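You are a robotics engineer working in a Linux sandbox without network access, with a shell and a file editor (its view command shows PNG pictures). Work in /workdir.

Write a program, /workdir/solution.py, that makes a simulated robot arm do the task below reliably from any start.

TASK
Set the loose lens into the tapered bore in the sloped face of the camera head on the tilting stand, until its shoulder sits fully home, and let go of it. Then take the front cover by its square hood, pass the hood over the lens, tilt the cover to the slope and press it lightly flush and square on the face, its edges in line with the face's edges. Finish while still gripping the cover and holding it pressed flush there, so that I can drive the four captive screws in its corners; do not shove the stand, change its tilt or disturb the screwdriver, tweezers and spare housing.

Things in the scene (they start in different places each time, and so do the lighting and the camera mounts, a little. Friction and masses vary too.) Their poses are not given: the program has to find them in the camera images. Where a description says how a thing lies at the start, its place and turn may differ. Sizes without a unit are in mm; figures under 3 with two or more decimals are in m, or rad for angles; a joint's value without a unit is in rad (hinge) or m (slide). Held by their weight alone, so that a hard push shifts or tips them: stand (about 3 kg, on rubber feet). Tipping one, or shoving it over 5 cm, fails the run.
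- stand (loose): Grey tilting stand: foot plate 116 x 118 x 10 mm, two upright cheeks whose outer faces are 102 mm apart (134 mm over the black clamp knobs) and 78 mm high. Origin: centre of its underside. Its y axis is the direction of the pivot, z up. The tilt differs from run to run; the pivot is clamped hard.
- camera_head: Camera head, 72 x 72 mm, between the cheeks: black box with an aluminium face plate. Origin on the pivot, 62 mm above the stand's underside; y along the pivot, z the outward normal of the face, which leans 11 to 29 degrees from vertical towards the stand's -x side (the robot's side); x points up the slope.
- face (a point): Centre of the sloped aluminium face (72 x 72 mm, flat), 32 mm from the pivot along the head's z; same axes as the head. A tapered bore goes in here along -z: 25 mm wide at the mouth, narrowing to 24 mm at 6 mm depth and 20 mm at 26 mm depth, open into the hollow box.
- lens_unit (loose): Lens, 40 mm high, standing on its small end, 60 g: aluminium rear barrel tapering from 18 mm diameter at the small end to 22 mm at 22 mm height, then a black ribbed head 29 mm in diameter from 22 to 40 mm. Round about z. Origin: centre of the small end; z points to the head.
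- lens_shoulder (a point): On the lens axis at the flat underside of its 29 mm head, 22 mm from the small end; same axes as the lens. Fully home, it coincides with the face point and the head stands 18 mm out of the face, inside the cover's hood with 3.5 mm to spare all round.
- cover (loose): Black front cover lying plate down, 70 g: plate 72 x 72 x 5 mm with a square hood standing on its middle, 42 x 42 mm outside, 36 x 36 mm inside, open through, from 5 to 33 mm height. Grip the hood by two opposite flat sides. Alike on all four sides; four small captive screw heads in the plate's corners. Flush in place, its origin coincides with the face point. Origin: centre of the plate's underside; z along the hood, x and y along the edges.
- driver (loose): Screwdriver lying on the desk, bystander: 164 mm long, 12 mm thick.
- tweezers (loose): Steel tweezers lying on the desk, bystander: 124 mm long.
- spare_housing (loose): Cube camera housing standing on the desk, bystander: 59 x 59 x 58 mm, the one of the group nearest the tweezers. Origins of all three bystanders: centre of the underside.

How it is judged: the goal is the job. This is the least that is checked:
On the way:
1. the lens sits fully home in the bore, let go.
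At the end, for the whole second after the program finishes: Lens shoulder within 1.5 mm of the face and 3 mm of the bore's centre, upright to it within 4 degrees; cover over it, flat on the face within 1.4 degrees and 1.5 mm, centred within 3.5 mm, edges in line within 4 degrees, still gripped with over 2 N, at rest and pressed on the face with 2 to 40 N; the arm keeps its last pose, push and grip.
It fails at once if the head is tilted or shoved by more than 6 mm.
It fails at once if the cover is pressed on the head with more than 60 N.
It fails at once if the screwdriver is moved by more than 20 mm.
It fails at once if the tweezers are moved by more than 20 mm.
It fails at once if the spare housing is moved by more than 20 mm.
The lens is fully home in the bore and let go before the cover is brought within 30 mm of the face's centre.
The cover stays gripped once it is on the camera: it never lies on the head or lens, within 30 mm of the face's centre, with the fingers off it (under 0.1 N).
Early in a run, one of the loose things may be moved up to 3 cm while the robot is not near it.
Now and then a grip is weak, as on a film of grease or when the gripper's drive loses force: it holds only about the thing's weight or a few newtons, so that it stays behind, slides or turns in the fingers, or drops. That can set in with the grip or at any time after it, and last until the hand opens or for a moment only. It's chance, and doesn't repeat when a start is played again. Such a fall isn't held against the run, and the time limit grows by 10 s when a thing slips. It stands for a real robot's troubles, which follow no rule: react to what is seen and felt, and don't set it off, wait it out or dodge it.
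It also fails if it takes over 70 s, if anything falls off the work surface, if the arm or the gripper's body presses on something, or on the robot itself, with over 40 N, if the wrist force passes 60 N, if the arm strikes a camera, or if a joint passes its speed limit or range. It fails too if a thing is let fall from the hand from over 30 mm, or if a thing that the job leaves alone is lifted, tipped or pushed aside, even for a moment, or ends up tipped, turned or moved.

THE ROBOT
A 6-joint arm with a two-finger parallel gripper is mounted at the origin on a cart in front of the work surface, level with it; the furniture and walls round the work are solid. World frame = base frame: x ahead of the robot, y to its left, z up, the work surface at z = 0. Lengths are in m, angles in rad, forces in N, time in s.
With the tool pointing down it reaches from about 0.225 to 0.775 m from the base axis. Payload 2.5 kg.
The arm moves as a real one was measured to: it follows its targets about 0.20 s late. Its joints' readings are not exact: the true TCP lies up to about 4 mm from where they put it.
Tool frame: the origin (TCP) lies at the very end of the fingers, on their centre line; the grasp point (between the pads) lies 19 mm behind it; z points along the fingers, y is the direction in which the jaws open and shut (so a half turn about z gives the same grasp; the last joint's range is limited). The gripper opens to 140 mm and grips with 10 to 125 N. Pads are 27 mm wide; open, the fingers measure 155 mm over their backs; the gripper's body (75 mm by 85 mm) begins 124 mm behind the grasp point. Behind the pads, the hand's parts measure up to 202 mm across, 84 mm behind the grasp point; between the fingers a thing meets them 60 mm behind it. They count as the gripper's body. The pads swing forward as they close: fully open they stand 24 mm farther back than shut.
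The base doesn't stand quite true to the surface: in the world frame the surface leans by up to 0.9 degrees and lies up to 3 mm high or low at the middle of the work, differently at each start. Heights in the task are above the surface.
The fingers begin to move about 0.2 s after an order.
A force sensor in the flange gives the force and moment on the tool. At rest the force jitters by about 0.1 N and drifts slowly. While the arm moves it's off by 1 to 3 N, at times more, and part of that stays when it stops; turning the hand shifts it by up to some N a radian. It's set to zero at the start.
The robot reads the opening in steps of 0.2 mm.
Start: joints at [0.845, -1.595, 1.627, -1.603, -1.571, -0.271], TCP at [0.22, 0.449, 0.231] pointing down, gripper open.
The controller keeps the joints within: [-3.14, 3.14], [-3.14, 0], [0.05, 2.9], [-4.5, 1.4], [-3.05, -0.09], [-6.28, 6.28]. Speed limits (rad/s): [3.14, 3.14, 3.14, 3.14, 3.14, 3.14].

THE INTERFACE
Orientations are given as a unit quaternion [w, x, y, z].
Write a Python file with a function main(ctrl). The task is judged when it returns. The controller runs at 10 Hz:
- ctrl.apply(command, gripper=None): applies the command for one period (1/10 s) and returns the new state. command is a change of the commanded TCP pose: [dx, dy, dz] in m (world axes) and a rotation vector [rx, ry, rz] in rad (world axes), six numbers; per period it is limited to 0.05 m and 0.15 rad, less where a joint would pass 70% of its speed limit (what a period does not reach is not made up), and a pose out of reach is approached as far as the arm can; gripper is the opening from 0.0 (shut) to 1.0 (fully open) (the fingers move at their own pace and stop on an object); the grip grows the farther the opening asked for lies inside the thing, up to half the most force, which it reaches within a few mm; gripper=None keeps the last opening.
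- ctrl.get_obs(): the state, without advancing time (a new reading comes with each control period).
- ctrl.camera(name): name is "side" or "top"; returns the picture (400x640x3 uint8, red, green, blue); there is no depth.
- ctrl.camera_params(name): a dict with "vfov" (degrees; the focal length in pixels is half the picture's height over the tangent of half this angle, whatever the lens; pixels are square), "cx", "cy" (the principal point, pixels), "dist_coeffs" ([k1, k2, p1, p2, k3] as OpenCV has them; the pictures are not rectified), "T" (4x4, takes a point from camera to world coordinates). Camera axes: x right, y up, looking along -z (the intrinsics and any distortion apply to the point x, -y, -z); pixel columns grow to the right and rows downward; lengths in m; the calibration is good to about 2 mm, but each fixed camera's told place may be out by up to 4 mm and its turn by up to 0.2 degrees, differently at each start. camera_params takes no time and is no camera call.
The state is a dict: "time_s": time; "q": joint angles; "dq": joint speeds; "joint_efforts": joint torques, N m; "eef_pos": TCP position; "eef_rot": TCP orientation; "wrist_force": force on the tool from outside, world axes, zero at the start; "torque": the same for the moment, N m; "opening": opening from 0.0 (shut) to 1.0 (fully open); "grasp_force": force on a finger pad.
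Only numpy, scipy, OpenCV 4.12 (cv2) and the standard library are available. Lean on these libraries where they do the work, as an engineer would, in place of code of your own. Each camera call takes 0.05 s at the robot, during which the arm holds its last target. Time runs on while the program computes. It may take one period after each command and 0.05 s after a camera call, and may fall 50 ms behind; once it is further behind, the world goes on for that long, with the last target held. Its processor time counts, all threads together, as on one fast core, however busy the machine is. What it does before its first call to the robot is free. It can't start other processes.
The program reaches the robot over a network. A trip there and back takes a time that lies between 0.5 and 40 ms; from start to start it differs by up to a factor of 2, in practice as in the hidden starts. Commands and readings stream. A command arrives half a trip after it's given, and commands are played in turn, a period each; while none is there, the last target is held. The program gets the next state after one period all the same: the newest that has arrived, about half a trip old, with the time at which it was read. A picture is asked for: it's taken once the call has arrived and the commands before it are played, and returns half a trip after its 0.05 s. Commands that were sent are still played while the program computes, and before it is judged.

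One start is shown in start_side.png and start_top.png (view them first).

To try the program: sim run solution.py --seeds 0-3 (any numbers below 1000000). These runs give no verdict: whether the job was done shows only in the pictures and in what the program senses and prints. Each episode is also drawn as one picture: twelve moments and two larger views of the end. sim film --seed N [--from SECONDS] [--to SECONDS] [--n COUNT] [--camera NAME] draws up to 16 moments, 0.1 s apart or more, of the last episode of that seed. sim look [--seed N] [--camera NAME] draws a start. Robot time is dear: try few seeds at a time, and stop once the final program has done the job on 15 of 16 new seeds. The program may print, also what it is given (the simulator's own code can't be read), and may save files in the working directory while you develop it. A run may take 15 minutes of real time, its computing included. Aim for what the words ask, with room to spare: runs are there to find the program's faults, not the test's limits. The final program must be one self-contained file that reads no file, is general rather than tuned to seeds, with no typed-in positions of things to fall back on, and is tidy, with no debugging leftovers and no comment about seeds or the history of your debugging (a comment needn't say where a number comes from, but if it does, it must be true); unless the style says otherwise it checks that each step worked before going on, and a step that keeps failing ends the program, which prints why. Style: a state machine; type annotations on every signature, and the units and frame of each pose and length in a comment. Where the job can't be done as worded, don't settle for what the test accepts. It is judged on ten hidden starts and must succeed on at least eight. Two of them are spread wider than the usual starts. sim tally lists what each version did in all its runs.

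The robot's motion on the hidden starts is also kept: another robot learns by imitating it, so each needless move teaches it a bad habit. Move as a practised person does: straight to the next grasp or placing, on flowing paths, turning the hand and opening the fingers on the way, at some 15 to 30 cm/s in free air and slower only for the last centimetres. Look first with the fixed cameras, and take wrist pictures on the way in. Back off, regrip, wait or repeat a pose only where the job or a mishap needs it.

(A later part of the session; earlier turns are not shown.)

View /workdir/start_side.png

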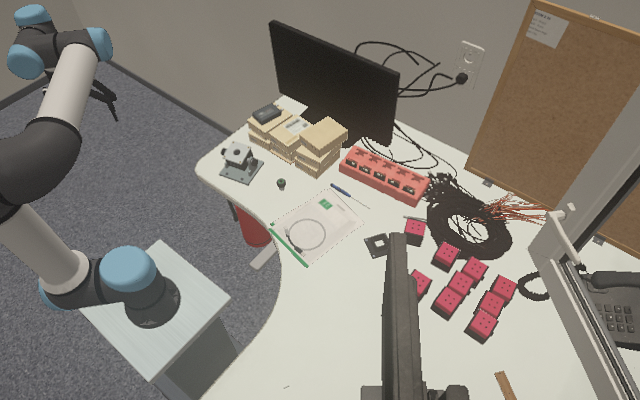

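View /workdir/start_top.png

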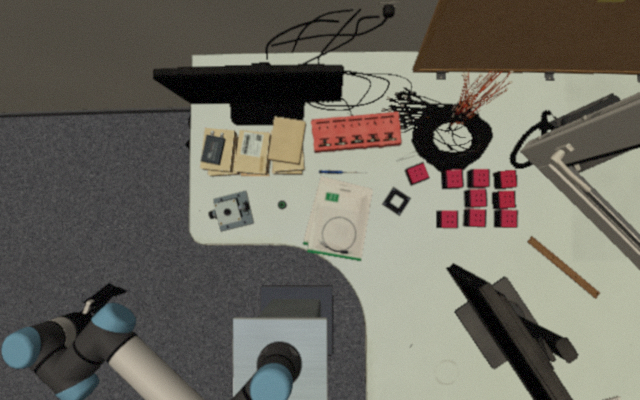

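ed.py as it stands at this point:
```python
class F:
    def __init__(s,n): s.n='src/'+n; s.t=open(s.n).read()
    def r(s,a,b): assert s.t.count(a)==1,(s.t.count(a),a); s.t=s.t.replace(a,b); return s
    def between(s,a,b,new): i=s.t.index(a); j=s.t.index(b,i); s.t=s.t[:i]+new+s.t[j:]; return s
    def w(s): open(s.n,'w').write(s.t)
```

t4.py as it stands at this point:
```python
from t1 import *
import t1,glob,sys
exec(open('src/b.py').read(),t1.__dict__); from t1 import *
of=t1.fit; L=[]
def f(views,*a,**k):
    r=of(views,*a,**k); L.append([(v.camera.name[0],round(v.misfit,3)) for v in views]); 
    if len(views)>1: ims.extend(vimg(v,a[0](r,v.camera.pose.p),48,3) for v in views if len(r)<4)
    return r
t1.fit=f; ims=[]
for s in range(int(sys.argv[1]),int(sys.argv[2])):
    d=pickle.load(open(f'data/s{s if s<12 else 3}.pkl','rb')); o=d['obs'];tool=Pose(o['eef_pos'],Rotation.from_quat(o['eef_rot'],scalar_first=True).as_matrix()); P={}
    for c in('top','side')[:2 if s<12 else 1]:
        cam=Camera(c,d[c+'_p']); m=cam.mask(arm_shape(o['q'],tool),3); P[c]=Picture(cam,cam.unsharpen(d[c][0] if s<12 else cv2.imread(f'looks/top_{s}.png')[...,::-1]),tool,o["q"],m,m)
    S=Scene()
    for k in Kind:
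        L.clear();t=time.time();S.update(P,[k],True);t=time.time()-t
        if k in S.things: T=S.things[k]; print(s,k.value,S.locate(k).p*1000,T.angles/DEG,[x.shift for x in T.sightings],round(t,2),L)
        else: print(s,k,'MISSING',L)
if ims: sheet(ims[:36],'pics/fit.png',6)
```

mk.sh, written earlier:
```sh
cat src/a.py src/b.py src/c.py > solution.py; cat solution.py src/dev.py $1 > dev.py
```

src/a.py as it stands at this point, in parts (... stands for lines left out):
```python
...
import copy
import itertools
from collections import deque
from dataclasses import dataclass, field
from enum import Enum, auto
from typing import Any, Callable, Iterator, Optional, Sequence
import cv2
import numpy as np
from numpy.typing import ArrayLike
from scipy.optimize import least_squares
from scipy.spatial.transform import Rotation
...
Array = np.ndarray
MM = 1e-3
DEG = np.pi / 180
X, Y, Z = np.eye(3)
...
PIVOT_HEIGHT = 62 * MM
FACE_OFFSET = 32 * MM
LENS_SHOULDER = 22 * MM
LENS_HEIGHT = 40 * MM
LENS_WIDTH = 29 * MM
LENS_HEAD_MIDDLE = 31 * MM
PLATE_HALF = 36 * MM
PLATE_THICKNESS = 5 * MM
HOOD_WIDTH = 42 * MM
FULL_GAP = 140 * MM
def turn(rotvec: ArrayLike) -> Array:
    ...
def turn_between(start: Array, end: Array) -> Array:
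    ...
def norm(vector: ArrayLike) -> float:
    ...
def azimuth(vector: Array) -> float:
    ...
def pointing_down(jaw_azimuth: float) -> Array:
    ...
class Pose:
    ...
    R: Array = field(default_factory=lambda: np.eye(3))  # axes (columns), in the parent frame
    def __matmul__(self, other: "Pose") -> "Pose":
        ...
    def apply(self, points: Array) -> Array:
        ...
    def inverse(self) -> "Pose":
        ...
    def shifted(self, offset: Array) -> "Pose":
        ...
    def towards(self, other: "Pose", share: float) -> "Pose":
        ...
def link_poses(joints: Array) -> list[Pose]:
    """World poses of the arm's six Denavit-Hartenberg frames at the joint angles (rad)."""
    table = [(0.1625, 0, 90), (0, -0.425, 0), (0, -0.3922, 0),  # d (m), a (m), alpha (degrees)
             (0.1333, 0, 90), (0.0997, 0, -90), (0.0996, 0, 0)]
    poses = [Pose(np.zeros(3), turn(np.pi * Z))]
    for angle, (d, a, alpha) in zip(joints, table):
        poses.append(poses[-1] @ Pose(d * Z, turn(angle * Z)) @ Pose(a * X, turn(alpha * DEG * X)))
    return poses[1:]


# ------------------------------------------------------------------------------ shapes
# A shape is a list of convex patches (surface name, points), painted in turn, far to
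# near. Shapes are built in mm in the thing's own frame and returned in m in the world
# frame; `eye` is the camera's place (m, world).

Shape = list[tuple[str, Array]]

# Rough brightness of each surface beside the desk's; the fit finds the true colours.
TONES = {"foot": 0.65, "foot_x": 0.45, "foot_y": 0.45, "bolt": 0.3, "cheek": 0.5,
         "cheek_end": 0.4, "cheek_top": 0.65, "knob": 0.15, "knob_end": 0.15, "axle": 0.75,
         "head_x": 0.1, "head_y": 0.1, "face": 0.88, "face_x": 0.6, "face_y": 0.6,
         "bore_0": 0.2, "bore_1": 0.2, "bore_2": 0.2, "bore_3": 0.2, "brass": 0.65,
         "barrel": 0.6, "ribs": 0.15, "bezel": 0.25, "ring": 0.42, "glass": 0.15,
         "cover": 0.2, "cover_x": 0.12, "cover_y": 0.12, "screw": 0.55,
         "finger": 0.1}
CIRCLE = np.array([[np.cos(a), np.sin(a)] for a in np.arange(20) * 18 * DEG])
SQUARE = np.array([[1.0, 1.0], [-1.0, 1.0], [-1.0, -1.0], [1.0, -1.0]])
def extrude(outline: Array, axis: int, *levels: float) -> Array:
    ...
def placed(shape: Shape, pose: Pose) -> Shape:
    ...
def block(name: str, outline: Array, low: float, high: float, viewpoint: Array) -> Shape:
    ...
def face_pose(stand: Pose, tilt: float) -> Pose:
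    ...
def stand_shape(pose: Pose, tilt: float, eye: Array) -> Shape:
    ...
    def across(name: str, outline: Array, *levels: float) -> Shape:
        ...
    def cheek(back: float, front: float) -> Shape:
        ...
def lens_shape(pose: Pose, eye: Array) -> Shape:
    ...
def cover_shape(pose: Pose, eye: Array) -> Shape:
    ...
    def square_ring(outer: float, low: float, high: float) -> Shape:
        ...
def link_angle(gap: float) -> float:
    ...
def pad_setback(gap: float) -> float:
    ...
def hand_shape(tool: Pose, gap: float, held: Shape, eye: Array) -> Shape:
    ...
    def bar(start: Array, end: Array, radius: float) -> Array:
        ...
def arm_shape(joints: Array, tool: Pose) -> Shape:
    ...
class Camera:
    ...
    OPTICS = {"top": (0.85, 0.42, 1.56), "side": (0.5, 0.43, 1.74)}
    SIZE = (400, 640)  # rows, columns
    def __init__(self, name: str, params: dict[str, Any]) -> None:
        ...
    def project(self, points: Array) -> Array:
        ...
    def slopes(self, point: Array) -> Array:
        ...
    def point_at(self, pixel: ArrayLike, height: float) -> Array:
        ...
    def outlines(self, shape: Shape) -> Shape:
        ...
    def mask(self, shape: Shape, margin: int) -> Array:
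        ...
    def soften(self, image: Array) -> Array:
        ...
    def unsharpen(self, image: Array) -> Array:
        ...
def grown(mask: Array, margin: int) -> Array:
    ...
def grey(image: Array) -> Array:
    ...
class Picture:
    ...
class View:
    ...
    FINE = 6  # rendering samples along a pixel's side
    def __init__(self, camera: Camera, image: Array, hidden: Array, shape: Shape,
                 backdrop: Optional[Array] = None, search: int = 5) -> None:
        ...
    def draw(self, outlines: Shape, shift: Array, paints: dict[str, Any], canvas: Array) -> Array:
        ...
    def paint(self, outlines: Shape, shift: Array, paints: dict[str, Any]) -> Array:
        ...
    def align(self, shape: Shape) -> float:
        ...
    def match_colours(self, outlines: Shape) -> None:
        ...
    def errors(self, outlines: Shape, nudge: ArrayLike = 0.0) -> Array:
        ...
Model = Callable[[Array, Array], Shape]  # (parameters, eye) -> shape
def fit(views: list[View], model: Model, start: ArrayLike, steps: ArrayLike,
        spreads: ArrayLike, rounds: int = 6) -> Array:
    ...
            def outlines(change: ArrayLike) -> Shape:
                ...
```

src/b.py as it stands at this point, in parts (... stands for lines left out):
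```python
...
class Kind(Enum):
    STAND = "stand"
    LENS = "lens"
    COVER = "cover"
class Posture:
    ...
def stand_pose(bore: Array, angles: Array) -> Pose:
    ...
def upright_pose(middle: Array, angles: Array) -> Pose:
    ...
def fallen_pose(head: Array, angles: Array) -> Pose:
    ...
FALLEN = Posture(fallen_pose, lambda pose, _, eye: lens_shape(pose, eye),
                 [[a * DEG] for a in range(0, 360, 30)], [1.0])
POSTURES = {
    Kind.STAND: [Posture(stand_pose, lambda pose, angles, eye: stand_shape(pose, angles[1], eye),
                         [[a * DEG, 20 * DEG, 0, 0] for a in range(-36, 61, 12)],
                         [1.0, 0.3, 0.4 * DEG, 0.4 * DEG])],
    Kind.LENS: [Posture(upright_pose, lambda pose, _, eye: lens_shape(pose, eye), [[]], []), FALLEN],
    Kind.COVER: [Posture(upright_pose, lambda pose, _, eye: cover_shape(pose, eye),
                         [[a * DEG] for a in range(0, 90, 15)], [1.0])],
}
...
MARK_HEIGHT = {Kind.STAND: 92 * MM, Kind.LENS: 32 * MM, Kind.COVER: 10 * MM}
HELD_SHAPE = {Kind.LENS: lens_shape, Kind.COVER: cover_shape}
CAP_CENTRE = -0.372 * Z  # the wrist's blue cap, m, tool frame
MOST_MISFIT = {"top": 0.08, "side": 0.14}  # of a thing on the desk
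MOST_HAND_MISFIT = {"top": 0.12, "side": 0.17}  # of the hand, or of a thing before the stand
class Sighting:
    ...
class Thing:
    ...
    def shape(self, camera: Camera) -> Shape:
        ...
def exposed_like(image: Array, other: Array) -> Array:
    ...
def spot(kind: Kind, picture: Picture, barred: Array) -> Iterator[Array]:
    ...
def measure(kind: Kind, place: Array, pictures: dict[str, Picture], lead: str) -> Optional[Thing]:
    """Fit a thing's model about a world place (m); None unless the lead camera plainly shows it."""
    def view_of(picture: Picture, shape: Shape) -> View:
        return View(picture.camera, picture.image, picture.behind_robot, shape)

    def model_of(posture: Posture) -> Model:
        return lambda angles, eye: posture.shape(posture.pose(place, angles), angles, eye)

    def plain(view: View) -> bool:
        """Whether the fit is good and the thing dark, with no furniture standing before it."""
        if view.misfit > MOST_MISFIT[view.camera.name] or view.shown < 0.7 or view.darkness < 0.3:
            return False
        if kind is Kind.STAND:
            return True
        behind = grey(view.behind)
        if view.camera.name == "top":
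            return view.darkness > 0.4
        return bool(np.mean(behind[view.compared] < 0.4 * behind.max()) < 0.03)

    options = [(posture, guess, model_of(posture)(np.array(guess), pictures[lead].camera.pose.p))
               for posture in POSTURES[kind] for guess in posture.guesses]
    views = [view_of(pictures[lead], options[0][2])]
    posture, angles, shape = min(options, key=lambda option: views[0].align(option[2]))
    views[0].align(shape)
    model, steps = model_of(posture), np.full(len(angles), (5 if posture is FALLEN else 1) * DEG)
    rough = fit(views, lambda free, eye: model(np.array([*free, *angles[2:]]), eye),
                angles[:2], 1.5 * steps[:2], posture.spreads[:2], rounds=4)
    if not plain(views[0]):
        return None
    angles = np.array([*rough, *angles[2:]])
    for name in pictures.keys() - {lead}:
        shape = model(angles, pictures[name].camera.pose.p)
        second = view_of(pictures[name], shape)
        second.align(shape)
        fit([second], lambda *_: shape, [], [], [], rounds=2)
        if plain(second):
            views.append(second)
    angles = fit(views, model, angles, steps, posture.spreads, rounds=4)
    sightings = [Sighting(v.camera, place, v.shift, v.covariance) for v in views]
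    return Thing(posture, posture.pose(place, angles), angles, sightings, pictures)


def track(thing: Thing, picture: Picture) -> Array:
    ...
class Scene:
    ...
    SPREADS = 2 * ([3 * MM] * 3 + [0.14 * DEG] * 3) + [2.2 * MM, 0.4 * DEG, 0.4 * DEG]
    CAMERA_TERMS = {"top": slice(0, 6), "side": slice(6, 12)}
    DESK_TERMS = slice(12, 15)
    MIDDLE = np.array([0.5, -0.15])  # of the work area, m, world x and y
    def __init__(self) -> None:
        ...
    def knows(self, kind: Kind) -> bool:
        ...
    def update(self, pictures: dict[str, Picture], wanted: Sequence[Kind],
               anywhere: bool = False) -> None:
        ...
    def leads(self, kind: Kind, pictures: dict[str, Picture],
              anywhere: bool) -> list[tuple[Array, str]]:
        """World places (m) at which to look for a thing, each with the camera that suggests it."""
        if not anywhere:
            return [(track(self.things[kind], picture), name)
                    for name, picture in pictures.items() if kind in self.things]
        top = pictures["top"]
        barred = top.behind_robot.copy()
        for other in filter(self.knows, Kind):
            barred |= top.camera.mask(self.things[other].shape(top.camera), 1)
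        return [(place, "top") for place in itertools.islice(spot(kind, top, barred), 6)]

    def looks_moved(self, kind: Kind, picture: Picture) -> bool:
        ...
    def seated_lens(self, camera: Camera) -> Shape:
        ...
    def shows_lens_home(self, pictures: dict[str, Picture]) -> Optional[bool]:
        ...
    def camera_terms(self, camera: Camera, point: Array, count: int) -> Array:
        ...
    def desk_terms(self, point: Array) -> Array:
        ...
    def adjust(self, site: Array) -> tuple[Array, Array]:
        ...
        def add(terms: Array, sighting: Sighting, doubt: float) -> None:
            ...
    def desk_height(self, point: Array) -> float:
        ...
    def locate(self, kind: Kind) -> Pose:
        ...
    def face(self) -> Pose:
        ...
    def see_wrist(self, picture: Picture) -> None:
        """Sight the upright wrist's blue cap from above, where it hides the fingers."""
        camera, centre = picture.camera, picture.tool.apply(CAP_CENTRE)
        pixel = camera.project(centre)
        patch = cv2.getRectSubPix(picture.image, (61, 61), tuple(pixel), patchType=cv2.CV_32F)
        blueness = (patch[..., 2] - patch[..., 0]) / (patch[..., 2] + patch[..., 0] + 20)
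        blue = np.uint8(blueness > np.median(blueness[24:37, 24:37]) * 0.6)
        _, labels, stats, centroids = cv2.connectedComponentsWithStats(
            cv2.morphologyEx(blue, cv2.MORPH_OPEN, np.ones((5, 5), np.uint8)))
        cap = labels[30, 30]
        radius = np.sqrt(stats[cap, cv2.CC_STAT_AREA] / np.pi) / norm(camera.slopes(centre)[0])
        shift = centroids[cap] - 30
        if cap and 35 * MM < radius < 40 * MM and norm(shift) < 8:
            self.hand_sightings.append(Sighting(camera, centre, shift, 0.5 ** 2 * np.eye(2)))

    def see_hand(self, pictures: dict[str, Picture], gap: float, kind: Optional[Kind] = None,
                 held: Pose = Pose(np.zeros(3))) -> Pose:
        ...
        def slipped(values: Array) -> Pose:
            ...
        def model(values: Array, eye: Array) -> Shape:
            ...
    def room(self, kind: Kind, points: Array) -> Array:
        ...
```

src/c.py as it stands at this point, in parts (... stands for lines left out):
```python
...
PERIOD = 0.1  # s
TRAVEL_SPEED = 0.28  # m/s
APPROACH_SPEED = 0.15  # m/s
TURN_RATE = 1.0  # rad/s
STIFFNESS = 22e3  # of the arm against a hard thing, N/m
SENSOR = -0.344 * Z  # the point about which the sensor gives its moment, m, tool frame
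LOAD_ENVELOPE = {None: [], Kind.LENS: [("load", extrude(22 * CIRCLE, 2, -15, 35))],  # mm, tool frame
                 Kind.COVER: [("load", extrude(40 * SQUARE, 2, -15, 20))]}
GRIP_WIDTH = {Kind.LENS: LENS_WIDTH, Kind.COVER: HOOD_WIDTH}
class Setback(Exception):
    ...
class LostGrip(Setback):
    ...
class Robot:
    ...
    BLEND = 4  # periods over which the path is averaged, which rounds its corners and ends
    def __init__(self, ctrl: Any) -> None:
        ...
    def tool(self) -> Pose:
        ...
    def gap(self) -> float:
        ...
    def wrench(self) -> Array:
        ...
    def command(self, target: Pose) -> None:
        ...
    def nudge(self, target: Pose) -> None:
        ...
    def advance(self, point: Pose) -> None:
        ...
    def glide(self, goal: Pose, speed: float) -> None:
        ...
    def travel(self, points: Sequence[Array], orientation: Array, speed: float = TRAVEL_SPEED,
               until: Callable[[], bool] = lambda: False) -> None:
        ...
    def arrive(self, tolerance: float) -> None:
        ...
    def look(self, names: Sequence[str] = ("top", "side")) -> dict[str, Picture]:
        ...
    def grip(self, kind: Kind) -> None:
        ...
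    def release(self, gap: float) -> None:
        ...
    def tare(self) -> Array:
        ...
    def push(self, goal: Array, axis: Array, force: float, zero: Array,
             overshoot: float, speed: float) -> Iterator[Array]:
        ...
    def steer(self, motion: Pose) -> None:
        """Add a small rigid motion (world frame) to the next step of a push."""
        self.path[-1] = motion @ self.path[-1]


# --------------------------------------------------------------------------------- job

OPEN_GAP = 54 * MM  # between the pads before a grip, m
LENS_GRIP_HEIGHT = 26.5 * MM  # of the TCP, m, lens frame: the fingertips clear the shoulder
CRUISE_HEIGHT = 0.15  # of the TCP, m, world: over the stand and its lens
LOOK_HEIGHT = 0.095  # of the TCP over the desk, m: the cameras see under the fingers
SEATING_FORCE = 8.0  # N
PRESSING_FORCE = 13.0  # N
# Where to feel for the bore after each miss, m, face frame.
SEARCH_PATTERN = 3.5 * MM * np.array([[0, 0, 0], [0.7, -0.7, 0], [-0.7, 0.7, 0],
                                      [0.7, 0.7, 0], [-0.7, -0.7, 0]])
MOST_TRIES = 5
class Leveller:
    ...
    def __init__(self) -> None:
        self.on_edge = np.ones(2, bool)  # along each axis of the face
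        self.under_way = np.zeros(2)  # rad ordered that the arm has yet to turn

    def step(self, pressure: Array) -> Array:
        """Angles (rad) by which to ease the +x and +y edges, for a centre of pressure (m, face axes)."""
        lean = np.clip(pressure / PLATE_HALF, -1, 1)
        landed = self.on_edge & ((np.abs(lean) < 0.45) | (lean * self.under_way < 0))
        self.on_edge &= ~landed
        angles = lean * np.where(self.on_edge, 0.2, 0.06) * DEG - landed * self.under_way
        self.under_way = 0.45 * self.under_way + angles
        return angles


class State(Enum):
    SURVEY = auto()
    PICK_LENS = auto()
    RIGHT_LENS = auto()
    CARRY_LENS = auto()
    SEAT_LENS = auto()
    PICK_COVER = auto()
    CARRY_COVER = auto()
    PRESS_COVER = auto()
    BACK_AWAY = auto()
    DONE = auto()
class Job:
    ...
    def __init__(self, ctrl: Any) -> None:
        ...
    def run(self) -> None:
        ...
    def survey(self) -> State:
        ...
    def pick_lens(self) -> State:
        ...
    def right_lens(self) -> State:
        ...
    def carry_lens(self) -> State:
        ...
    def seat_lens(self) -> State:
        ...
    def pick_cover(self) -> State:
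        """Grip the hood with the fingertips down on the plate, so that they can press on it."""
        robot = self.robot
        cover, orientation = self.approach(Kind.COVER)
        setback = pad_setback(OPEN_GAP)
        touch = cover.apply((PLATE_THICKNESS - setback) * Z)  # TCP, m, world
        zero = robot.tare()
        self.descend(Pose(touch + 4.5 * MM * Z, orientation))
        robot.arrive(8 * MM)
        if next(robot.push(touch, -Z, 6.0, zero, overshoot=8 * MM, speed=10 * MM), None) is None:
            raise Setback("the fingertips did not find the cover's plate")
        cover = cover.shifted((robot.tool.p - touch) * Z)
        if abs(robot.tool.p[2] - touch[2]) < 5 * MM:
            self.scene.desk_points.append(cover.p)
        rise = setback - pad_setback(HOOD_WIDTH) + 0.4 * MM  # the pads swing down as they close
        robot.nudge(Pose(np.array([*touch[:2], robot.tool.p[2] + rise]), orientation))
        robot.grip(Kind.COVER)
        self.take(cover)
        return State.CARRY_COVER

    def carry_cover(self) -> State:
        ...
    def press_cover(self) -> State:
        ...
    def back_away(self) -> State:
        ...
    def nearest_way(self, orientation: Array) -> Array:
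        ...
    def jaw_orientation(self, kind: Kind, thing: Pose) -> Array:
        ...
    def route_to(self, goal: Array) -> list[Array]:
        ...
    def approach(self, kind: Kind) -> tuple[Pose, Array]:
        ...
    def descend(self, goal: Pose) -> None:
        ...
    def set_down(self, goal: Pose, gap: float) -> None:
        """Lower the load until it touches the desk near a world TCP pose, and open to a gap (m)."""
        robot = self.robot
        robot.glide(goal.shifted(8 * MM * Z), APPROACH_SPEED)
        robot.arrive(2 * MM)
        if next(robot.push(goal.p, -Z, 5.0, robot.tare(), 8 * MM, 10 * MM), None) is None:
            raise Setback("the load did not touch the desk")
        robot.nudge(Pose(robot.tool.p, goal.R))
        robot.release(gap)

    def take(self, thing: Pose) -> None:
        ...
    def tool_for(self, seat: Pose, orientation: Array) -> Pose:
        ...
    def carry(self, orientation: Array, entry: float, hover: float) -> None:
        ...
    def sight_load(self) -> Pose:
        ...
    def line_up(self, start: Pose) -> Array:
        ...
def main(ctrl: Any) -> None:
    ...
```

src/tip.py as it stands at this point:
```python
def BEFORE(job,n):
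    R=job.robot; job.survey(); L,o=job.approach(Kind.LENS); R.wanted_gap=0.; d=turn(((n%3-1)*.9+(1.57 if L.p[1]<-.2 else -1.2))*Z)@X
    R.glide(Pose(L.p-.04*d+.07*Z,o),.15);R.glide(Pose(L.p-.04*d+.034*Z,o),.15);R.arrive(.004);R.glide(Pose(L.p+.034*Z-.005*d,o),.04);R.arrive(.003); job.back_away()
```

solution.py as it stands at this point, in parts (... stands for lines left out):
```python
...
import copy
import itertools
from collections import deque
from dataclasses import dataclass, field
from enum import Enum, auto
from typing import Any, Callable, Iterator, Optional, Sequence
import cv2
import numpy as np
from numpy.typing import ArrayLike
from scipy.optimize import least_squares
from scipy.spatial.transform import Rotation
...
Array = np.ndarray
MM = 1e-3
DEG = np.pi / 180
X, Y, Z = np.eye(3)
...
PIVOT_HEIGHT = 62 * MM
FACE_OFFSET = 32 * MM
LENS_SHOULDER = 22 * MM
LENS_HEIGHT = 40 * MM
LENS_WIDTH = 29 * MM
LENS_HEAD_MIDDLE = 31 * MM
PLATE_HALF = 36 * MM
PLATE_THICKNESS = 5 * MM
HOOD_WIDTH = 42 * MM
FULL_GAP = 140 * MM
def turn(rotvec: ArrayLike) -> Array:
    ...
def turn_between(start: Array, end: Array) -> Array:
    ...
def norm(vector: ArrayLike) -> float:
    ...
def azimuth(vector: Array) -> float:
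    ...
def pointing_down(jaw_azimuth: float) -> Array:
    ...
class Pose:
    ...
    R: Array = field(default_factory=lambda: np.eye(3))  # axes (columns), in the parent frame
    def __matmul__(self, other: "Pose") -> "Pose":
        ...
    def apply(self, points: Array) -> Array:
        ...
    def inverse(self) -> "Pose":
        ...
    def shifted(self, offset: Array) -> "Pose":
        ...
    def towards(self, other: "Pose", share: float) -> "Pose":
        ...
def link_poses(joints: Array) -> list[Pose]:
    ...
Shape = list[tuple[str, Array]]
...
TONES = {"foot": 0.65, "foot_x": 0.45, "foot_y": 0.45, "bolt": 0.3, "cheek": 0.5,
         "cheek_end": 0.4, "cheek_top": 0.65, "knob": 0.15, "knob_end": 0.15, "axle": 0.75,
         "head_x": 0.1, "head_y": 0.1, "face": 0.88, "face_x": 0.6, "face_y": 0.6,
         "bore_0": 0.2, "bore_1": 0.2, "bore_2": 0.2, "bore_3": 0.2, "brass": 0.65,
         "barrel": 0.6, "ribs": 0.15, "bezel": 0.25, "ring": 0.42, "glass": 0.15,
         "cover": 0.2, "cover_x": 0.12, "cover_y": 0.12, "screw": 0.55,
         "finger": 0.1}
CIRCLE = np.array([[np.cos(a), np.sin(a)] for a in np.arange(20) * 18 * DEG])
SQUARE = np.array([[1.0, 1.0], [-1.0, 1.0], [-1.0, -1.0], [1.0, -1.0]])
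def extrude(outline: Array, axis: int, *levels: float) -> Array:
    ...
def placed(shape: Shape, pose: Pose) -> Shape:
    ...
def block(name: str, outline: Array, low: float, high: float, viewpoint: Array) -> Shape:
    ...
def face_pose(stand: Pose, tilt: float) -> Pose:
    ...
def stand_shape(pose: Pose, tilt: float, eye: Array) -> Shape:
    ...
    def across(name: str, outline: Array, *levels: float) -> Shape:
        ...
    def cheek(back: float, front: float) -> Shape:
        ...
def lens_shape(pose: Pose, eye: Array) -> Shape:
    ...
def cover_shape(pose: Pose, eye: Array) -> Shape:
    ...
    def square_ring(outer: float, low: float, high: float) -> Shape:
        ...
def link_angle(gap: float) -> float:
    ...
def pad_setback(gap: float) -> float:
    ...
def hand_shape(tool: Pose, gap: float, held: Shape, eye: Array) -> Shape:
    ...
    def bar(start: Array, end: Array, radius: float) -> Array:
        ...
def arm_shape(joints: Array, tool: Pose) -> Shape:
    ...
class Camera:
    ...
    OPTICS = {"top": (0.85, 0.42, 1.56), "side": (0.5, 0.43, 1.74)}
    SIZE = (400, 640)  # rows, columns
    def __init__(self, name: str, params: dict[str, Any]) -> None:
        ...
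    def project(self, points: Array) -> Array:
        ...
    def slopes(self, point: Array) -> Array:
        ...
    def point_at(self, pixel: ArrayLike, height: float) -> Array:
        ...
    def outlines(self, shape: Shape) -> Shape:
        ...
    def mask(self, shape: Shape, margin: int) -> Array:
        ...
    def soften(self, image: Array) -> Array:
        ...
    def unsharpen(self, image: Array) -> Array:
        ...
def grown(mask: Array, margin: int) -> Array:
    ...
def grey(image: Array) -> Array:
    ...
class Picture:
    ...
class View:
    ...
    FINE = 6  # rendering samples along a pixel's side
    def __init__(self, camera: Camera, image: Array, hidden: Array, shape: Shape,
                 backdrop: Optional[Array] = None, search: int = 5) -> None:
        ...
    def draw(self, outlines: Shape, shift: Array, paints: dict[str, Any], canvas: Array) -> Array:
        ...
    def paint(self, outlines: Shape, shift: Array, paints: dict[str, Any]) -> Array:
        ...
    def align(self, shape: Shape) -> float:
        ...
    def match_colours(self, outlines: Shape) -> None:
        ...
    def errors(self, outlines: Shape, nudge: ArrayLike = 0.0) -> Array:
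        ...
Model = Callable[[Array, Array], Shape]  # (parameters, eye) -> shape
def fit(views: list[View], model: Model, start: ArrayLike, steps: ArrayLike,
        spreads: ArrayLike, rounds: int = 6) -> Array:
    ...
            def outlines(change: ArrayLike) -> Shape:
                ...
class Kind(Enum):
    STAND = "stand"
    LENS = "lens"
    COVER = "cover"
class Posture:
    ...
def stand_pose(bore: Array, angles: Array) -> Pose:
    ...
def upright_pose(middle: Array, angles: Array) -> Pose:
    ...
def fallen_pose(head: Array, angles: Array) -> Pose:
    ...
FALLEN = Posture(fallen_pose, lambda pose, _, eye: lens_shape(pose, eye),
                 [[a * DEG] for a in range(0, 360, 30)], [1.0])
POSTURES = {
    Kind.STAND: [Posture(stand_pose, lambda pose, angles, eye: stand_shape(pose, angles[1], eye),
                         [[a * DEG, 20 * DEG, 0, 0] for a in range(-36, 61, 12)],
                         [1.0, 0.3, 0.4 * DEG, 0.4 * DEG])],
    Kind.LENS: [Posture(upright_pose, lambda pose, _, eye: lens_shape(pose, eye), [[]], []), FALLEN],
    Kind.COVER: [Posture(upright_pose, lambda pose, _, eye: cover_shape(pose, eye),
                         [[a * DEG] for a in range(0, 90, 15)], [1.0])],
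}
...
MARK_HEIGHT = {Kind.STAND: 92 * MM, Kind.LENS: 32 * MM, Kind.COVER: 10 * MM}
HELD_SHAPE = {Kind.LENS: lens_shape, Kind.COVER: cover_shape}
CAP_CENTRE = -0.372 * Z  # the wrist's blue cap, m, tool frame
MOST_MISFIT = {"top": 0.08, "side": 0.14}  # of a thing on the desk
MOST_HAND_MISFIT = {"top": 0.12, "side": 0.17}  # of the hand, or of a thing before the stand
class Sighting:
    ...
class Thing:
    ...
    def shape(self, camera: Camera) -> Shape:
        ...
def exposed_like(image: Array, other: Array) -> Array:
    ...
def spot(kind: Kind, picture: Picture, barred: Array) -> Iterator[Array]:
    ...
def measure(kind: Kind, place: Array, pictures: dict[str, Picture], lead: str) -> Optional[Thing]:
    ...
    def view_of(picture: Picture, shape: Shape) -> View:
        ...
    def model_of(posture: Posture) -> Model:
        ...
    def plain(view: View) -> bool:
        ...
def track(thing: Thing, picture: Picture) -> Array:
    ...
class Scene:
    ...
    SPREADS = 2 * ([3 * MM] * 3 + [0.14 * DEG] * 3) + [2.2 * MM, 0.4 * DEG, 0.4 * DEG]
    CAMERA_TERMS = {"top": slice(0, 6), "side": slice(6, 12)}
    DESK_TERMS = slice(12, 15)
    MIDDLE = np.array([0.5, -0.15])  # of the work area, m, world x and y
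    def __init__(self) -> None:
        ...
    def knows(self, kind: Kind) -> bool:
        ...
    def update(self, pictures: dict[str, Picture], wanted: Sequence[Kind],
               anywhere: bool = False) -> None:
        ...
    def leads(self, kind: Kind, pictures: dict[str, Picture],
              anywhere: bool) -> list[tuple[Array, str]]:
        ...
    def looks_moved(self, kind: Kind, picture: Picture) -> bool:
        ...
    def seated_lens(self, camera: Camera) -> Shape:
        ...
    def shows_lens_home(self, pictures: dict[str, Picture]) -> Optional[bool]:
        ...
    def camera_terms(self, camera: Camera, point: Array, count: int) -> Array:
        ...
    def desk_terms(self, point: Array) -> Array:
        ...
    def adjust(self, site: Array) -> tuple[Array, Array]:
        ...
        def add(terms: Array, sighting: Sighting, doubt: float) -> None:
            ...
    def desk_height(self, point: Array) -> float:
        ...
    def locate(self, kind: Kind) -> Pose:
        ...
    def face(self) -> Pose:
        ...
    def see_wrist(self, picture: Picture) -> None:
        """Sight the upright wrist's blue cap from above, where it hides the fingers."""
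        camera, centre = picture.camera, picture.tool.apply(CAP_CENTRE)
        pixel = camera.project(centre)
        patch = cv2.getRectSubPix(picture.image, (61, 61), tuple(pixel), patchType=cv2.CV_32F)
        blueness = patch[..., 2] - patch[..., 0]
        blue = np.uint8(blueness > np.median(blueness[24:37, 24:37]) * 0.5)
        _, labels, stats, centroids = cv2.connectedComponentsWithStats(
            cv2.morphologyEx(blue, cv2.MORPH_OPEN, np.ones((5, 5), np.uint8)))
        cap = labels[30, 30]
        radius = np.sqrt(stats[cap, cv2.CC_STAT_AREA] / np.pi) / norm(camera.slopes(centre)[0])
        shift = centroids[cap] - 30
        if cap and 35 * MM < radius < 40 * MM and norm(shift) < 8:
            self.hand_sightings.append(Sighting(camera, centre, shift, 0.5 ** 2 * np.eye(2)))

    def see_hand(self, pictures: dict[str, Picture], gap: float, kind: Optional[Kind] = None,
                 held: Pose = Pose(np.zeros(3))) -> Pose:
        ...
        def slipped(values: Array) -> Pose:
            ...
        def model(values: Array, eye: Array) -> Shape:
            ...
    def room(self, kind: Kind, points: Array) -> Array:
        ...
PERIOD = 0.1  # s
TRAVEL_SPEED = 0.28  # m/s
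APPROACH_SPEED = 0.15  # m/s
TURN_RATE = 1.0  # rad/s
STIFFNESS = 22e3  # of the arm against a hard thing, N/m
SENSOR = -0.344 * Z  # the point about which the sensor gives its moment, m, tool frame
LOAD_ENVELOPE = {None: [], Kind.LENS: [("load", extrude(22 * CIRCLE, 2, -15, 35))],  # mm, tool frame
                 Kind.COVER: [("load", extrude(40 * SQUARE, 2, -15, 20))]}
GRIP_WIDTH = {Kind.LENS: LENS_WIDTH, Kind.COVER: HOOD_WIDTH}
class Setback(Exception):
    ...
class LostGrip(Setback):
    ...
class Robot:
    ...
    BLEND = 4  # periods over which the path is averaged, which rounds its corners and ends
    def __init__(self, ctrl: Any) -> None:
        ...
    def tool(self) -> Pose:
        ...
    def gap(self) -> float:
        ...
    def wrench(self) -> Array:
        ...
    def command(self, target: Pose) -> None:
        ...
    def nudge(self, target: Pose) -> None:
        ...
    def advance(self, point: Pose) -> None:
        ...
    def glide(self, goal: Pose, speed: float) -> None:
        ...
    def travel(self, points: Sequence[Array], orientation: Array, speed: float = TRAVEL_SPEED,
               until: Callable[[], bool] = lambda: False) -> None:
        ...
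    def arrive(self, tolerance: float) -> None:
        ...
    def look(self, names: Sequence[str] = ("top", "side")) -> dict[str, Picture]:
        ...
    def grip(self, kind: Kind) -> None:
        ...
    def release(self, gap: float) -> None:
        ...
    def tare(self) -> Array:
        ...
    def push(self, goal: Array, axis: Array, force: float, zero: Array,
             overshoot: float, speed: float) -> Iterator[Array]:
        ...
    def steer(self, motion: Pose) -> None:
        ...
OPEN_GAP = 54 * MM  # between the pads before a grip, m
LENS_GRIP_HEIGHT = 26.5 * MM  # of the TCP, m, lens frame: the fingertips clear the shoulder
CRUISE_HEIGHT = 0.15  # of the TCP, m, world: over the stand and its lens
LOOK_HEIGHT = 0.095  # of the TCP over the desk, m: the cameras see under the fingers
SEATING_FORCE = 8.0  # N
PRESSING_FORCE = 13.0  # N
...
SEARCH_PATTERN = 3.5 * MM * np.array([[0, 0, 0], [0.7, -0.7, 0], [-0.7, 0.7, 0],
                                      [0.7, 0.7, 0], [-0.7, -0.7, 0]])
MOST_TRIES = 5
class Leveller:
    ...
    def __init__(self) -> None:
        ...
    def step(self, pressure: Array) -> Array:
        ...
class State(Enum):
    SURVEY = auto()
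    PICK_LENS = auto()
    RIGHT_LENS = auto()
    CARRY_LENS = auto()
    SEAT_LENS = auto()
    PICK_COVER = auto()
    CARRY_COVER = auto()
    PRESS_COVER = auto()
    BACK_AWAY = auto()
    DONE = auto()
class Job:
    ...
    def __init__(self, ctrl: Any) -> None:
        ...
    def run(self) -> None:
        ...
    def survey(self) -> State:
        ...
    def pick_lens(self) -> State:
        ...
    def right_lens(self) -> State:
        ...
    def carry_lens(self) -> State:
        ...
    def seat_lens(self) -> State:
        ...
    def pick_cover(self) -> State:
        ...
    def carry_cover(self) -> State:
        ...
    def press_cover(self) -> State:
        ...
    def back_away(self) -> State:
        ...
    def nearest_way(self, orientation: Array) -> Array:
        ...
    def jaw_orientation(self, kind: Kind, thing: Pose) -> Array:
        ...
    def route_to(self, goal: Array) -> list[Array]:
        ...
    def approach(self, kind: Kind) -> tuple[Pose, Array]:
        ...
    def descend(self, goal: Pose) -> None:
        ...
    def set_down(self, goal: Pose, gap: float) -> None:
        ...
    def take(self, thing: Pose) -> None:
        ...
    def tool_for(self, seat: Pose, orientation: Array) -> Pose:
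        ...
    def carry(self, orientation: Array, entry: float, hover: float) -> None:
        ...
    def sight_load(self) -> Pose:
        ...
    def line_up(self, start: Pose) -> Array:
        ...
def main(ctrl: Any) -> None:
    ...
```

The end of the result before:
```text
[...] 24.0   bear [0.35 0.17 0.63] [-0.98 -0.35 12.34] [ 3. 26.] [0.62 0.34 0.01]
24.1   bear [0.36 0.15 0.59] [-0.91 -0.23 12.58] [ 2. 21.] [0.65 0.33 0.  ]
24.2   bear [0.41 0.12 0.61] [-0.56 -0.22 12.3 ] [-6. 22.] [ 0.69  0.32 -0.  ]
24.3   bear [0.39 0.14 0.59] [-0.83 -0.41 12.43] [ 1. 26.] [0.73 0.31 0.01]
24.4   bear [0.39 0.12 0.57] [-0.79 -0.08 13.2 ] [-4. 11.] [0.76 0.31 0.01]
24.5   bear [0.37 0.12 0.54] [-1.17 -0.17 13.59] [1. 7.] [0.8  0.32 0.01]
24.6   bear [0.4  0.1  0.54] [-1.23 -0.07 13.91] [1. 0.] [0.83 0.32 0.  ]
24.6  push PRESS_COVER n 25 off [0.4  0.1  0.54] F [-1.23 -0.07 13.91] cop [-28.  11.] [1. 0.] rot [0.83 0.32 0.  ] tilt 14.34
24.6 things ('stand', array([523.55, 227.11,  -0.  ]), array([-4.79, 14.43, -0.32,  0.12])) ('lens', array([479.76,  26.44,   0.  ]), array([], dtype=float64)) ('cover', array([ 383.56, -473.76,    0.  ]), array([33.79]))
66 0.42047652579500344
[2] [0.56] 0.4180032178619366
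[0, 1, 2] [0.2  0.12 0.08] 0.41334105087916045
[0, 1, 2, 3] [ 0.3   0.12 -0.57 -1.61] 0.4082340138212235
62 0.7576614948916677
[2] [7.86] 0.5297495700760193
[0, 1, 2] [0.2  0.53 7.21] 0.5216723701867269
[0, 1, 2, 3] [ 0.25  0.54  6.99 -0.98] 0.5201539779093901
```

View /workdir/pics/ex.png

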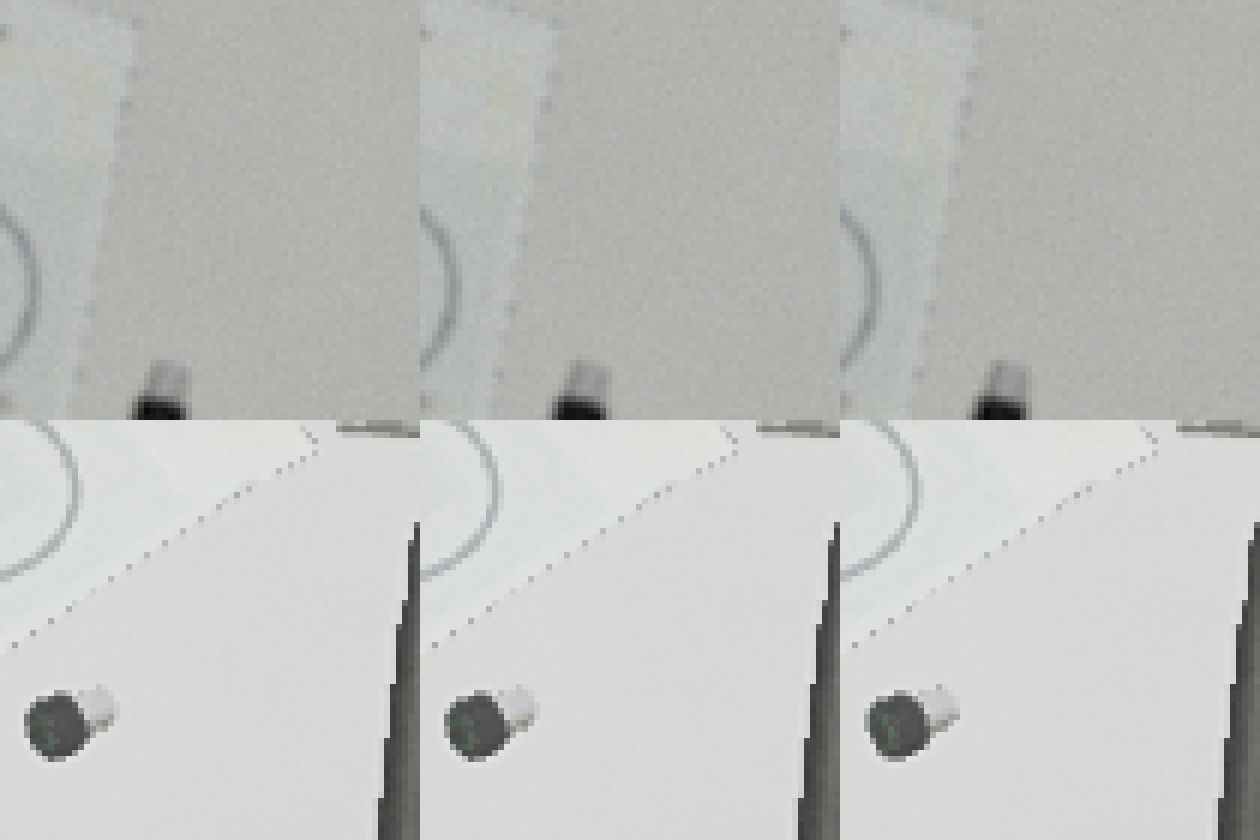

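```bash
cd /workdir; export OMP_NUM_THREADS=1 OPENBLAS_NUM_THREADS=1; python3 - <<'E'
from ed import F
F('a.py').r('"barrel": 0.6','"barrel": 0.75').w()
b=F('b.py')
b.between("    def plain(","    for name in pictures.keys()",'''    def plain(view: View, posture: Posture) -> bool:
        """Whether the fit is good and the thing dark, with no furniture standing before it."""
        limit = MOST_MISFIT[view.camera.name] * (1.4 if posture is FALLEN else 1.0)
        if view.misfit > limit or view.shown < 0.7 or view.darkness < 0.3:
            return False
        if kind is Kind.STAND or view.camera.name == "top":
            return True
        behind = grey(view.behind)
        return bool(np.mean(behind[view.compared] < 0.4 * behind.max()) < 0.03)

    def steps_of(posture: Posture) -> Array:
        return np.full(len(posture.spreads), (5 if posture is FALLEN else 1) * DEG)

    def rough_fit(posture: Posture) -> tuple[View, Posture, Array]:
        model, eye = model_of(posture), pictures[lead].camera.pose.p
        options = [(guess, model(np.array(guess), eye)) for guess in posture.guesses]
        view = view_of(pictures[lead], [patch for _, shape in options for patch in shape])
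        guess, shape = min(options, key=lambda option: view.align(option[1]))
        view.align(shape)
        angles = fit([view], lambda free, _: model(np.array([*free, *guess[2:]]), eye),
                     guess[:2], 1.5 * steps_of(posture)[:2], posture.spreads[:2], rounds=4)
        return view, posture, np.array([*angles, *guess[2:]])

    first, posture, angles = min(map(rough_fit, POSTURES[kind]), key=lambda rough: rough[0].misfit)
    if not plain(first, posture):
        return None
    views, model = [first], model_of(posture)
''')
b.r("if plain(second):","if plain(second, posture):").r("model, angles, steps, posture","model, angles, steps_of(posture), posture")
b.r('''        return [(place, "top") for''','''        if kind in self.things:  # It is where it was, or where the desk has changed since then.
            last = self.things[kind]
            before = exposed_like(last.pictures["top"].image, top.image)
            changed = grown(grey(top.image) < 0.7 * grey(before) - 10, 2)
            barred |= ~(changed | last.pictures["top"].behind_robot
                        | top.camera.mask(last.shape(top.camera), 4))
        return [(place, "top") for''')
b.between("        blueness =","        _, labels",'''        blueness = patch[..., 2] - patch[..., 0]
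        hue, middle = blueness / (patch[..., 2] + patch[..., 0] + 20), np.s_[24:37, 24:37]
        blue = np.uint8((hue > 0.6 * np.median(hue[middle]))
                        & (blueness > 0.3 * np.median(blueness[middle])))
''')
b.w()
c=F('c.py')
c.between("        self.on_edge = np.ones","        self.under_way = np.z",'''        self.streak = np.zeros(2)  # periods for which it has stood on an edge, signed by the edge
''')
c.between("        landed = self","        self.under_way = 0.45",'''        edge = np.sign(lean) * (np.abs(lean) > 0.45)
        was_brisk = np.abs(self.streak) > self.patience
        self.streak = np.where(edge * self.streak > 0, self.streak + edge, edge)
        brisk = np.abs(self.streak) > self.patience
        landed = was_brisk & ~brisk
        self.patience[landed] = 4
        angles = np.where(brisk, 0.17 * edge, 0.06 * lean) * DEG - landed * self.under_way
''')
c.r("        self.under_way = np.zeros","        self.patience = np.ones(2)  # periods on an edge before it is rocked briskly\n        self.under_way = np.zeros")
c.r("(PLATE_THICKNESS - setback)","(PLATE_THICKNESS + TIP_REACH - setback)")
c.r("LENS_GRIP_HEIGHT = ","TIP_REACH = 1.4 * MM  # by which the fingertips touch sooner than they are seen to, m, tool z\nLENS_GRIP_HEIGHT = ")
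c.r("robot.tare(), 8 * MM, 10 * MM), None) is None:","robot.tare(), overshoot=8 * MM, speed=10 * MM),\n                None) is None:")
c.w()
E
sed -i 's/L.p+.034\*Z-.005\*d,o),.04/L.p+.034*Z+.004*d,o),.08/' src/tip.py
sh mk.sh src/tip.py; python3 an.py; python3 t4.py 0 24 | grep -c MISS; sim run dev.py --seeds 8-9
```

```text
66 0.4258707434119645
[2] [1.46] 0.4095388157300923
[0, 1, 2] [0.12 0.23 1.13] 0.4060725330102496
[0, 1, 2, 3] [ 0.19  0.23  0.73 -1.01] 0.40409501753314786
0
seed 8: ran (39.5 s, 1.48 s of it while the program computed)
  peaks (forces smoothed over 0.04 s; joint_speed as a share of its limit): {'wrist_N': 21.11, 'joint_speed': 0.28}
  printed:
    rec 62965
    2.3  MOVED Kind.LENS top
    8.0  home False
    13.7  held [-0.06  0.    0.42] 0.05 ['top', 'mis0.078', 'shown0.61', 'side', 'mis0.037', 'shown0.54']
    16.4  push SEAT_LENS n 4 off [ 0.24 -0.01  1.12] F [-3.29 -0.01 12.64] cop [5. 5.] [4. 7.] rot [-0.01 -0.06  0.01] tilt 25.17
    21.9  push PICK_COVER n 1 off [ 0.06 -0.07  1.19] F [1.62 1.08 4.31] cop [ 21. -31.] rot [-0.01 -0.01  0.01] tilt 25.17
    23.0 s, CARRY_COVER: the cover slipped out of the fingers
    29.7  push PICK_COVER n 1 off [ 0.18 -0.19  0.15] F [1.95 1.24 6.22] cop [ 31. -14.] rot [-0.03 -0.02  0.02] tilt 25.17
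    33.7  held [-1.85  0.   -0.92] 0.23 ['top', 'mis0.064', 'shown0.57', 'side', 'mis0.081', 'shown0.58']
    38.2  push PRESS_COVER n 23 off [ 0.28 -0.05  1.96] F [-0.49  0.57 15.84] cop [28. 28.] [-14.   1.] rot [ 0.44 -0.91  0.02] tilt 25.17
    The lens is home and the cover is held pressed flush.
seed 9: stopped at 24.43 s: the force at the wrist passed 60 N (24.43 s, 0.94 s of it while the program computed)
  peaks (forces smoothed over 0.04 s; joint_speed as a share of its limit): {'wrist_N': 68.46, 'joint_speed': 0.62}
  printed:
    rec 85070
    3.3  MOVED Kind.LENS top
    9.3  home False
    16.6  push RIGHT_LENS n 1 off [0.03 0.05 0.9 ] F [0.67 0.66 2.72] cop [  3. -14.] rot [-0. -0.  0.] tilt 22.68
    18.4 s, RIGHT_LENS: the hand ran into something
    18.8 s, BACK_AWAY: the hand ran into something
    21.1  home False
seed 8 drawn, picture: /workdir/pics/film_33_8.png
seed 9 drawn, picture: /workdir/pics/film_33_9.png
2 run
```

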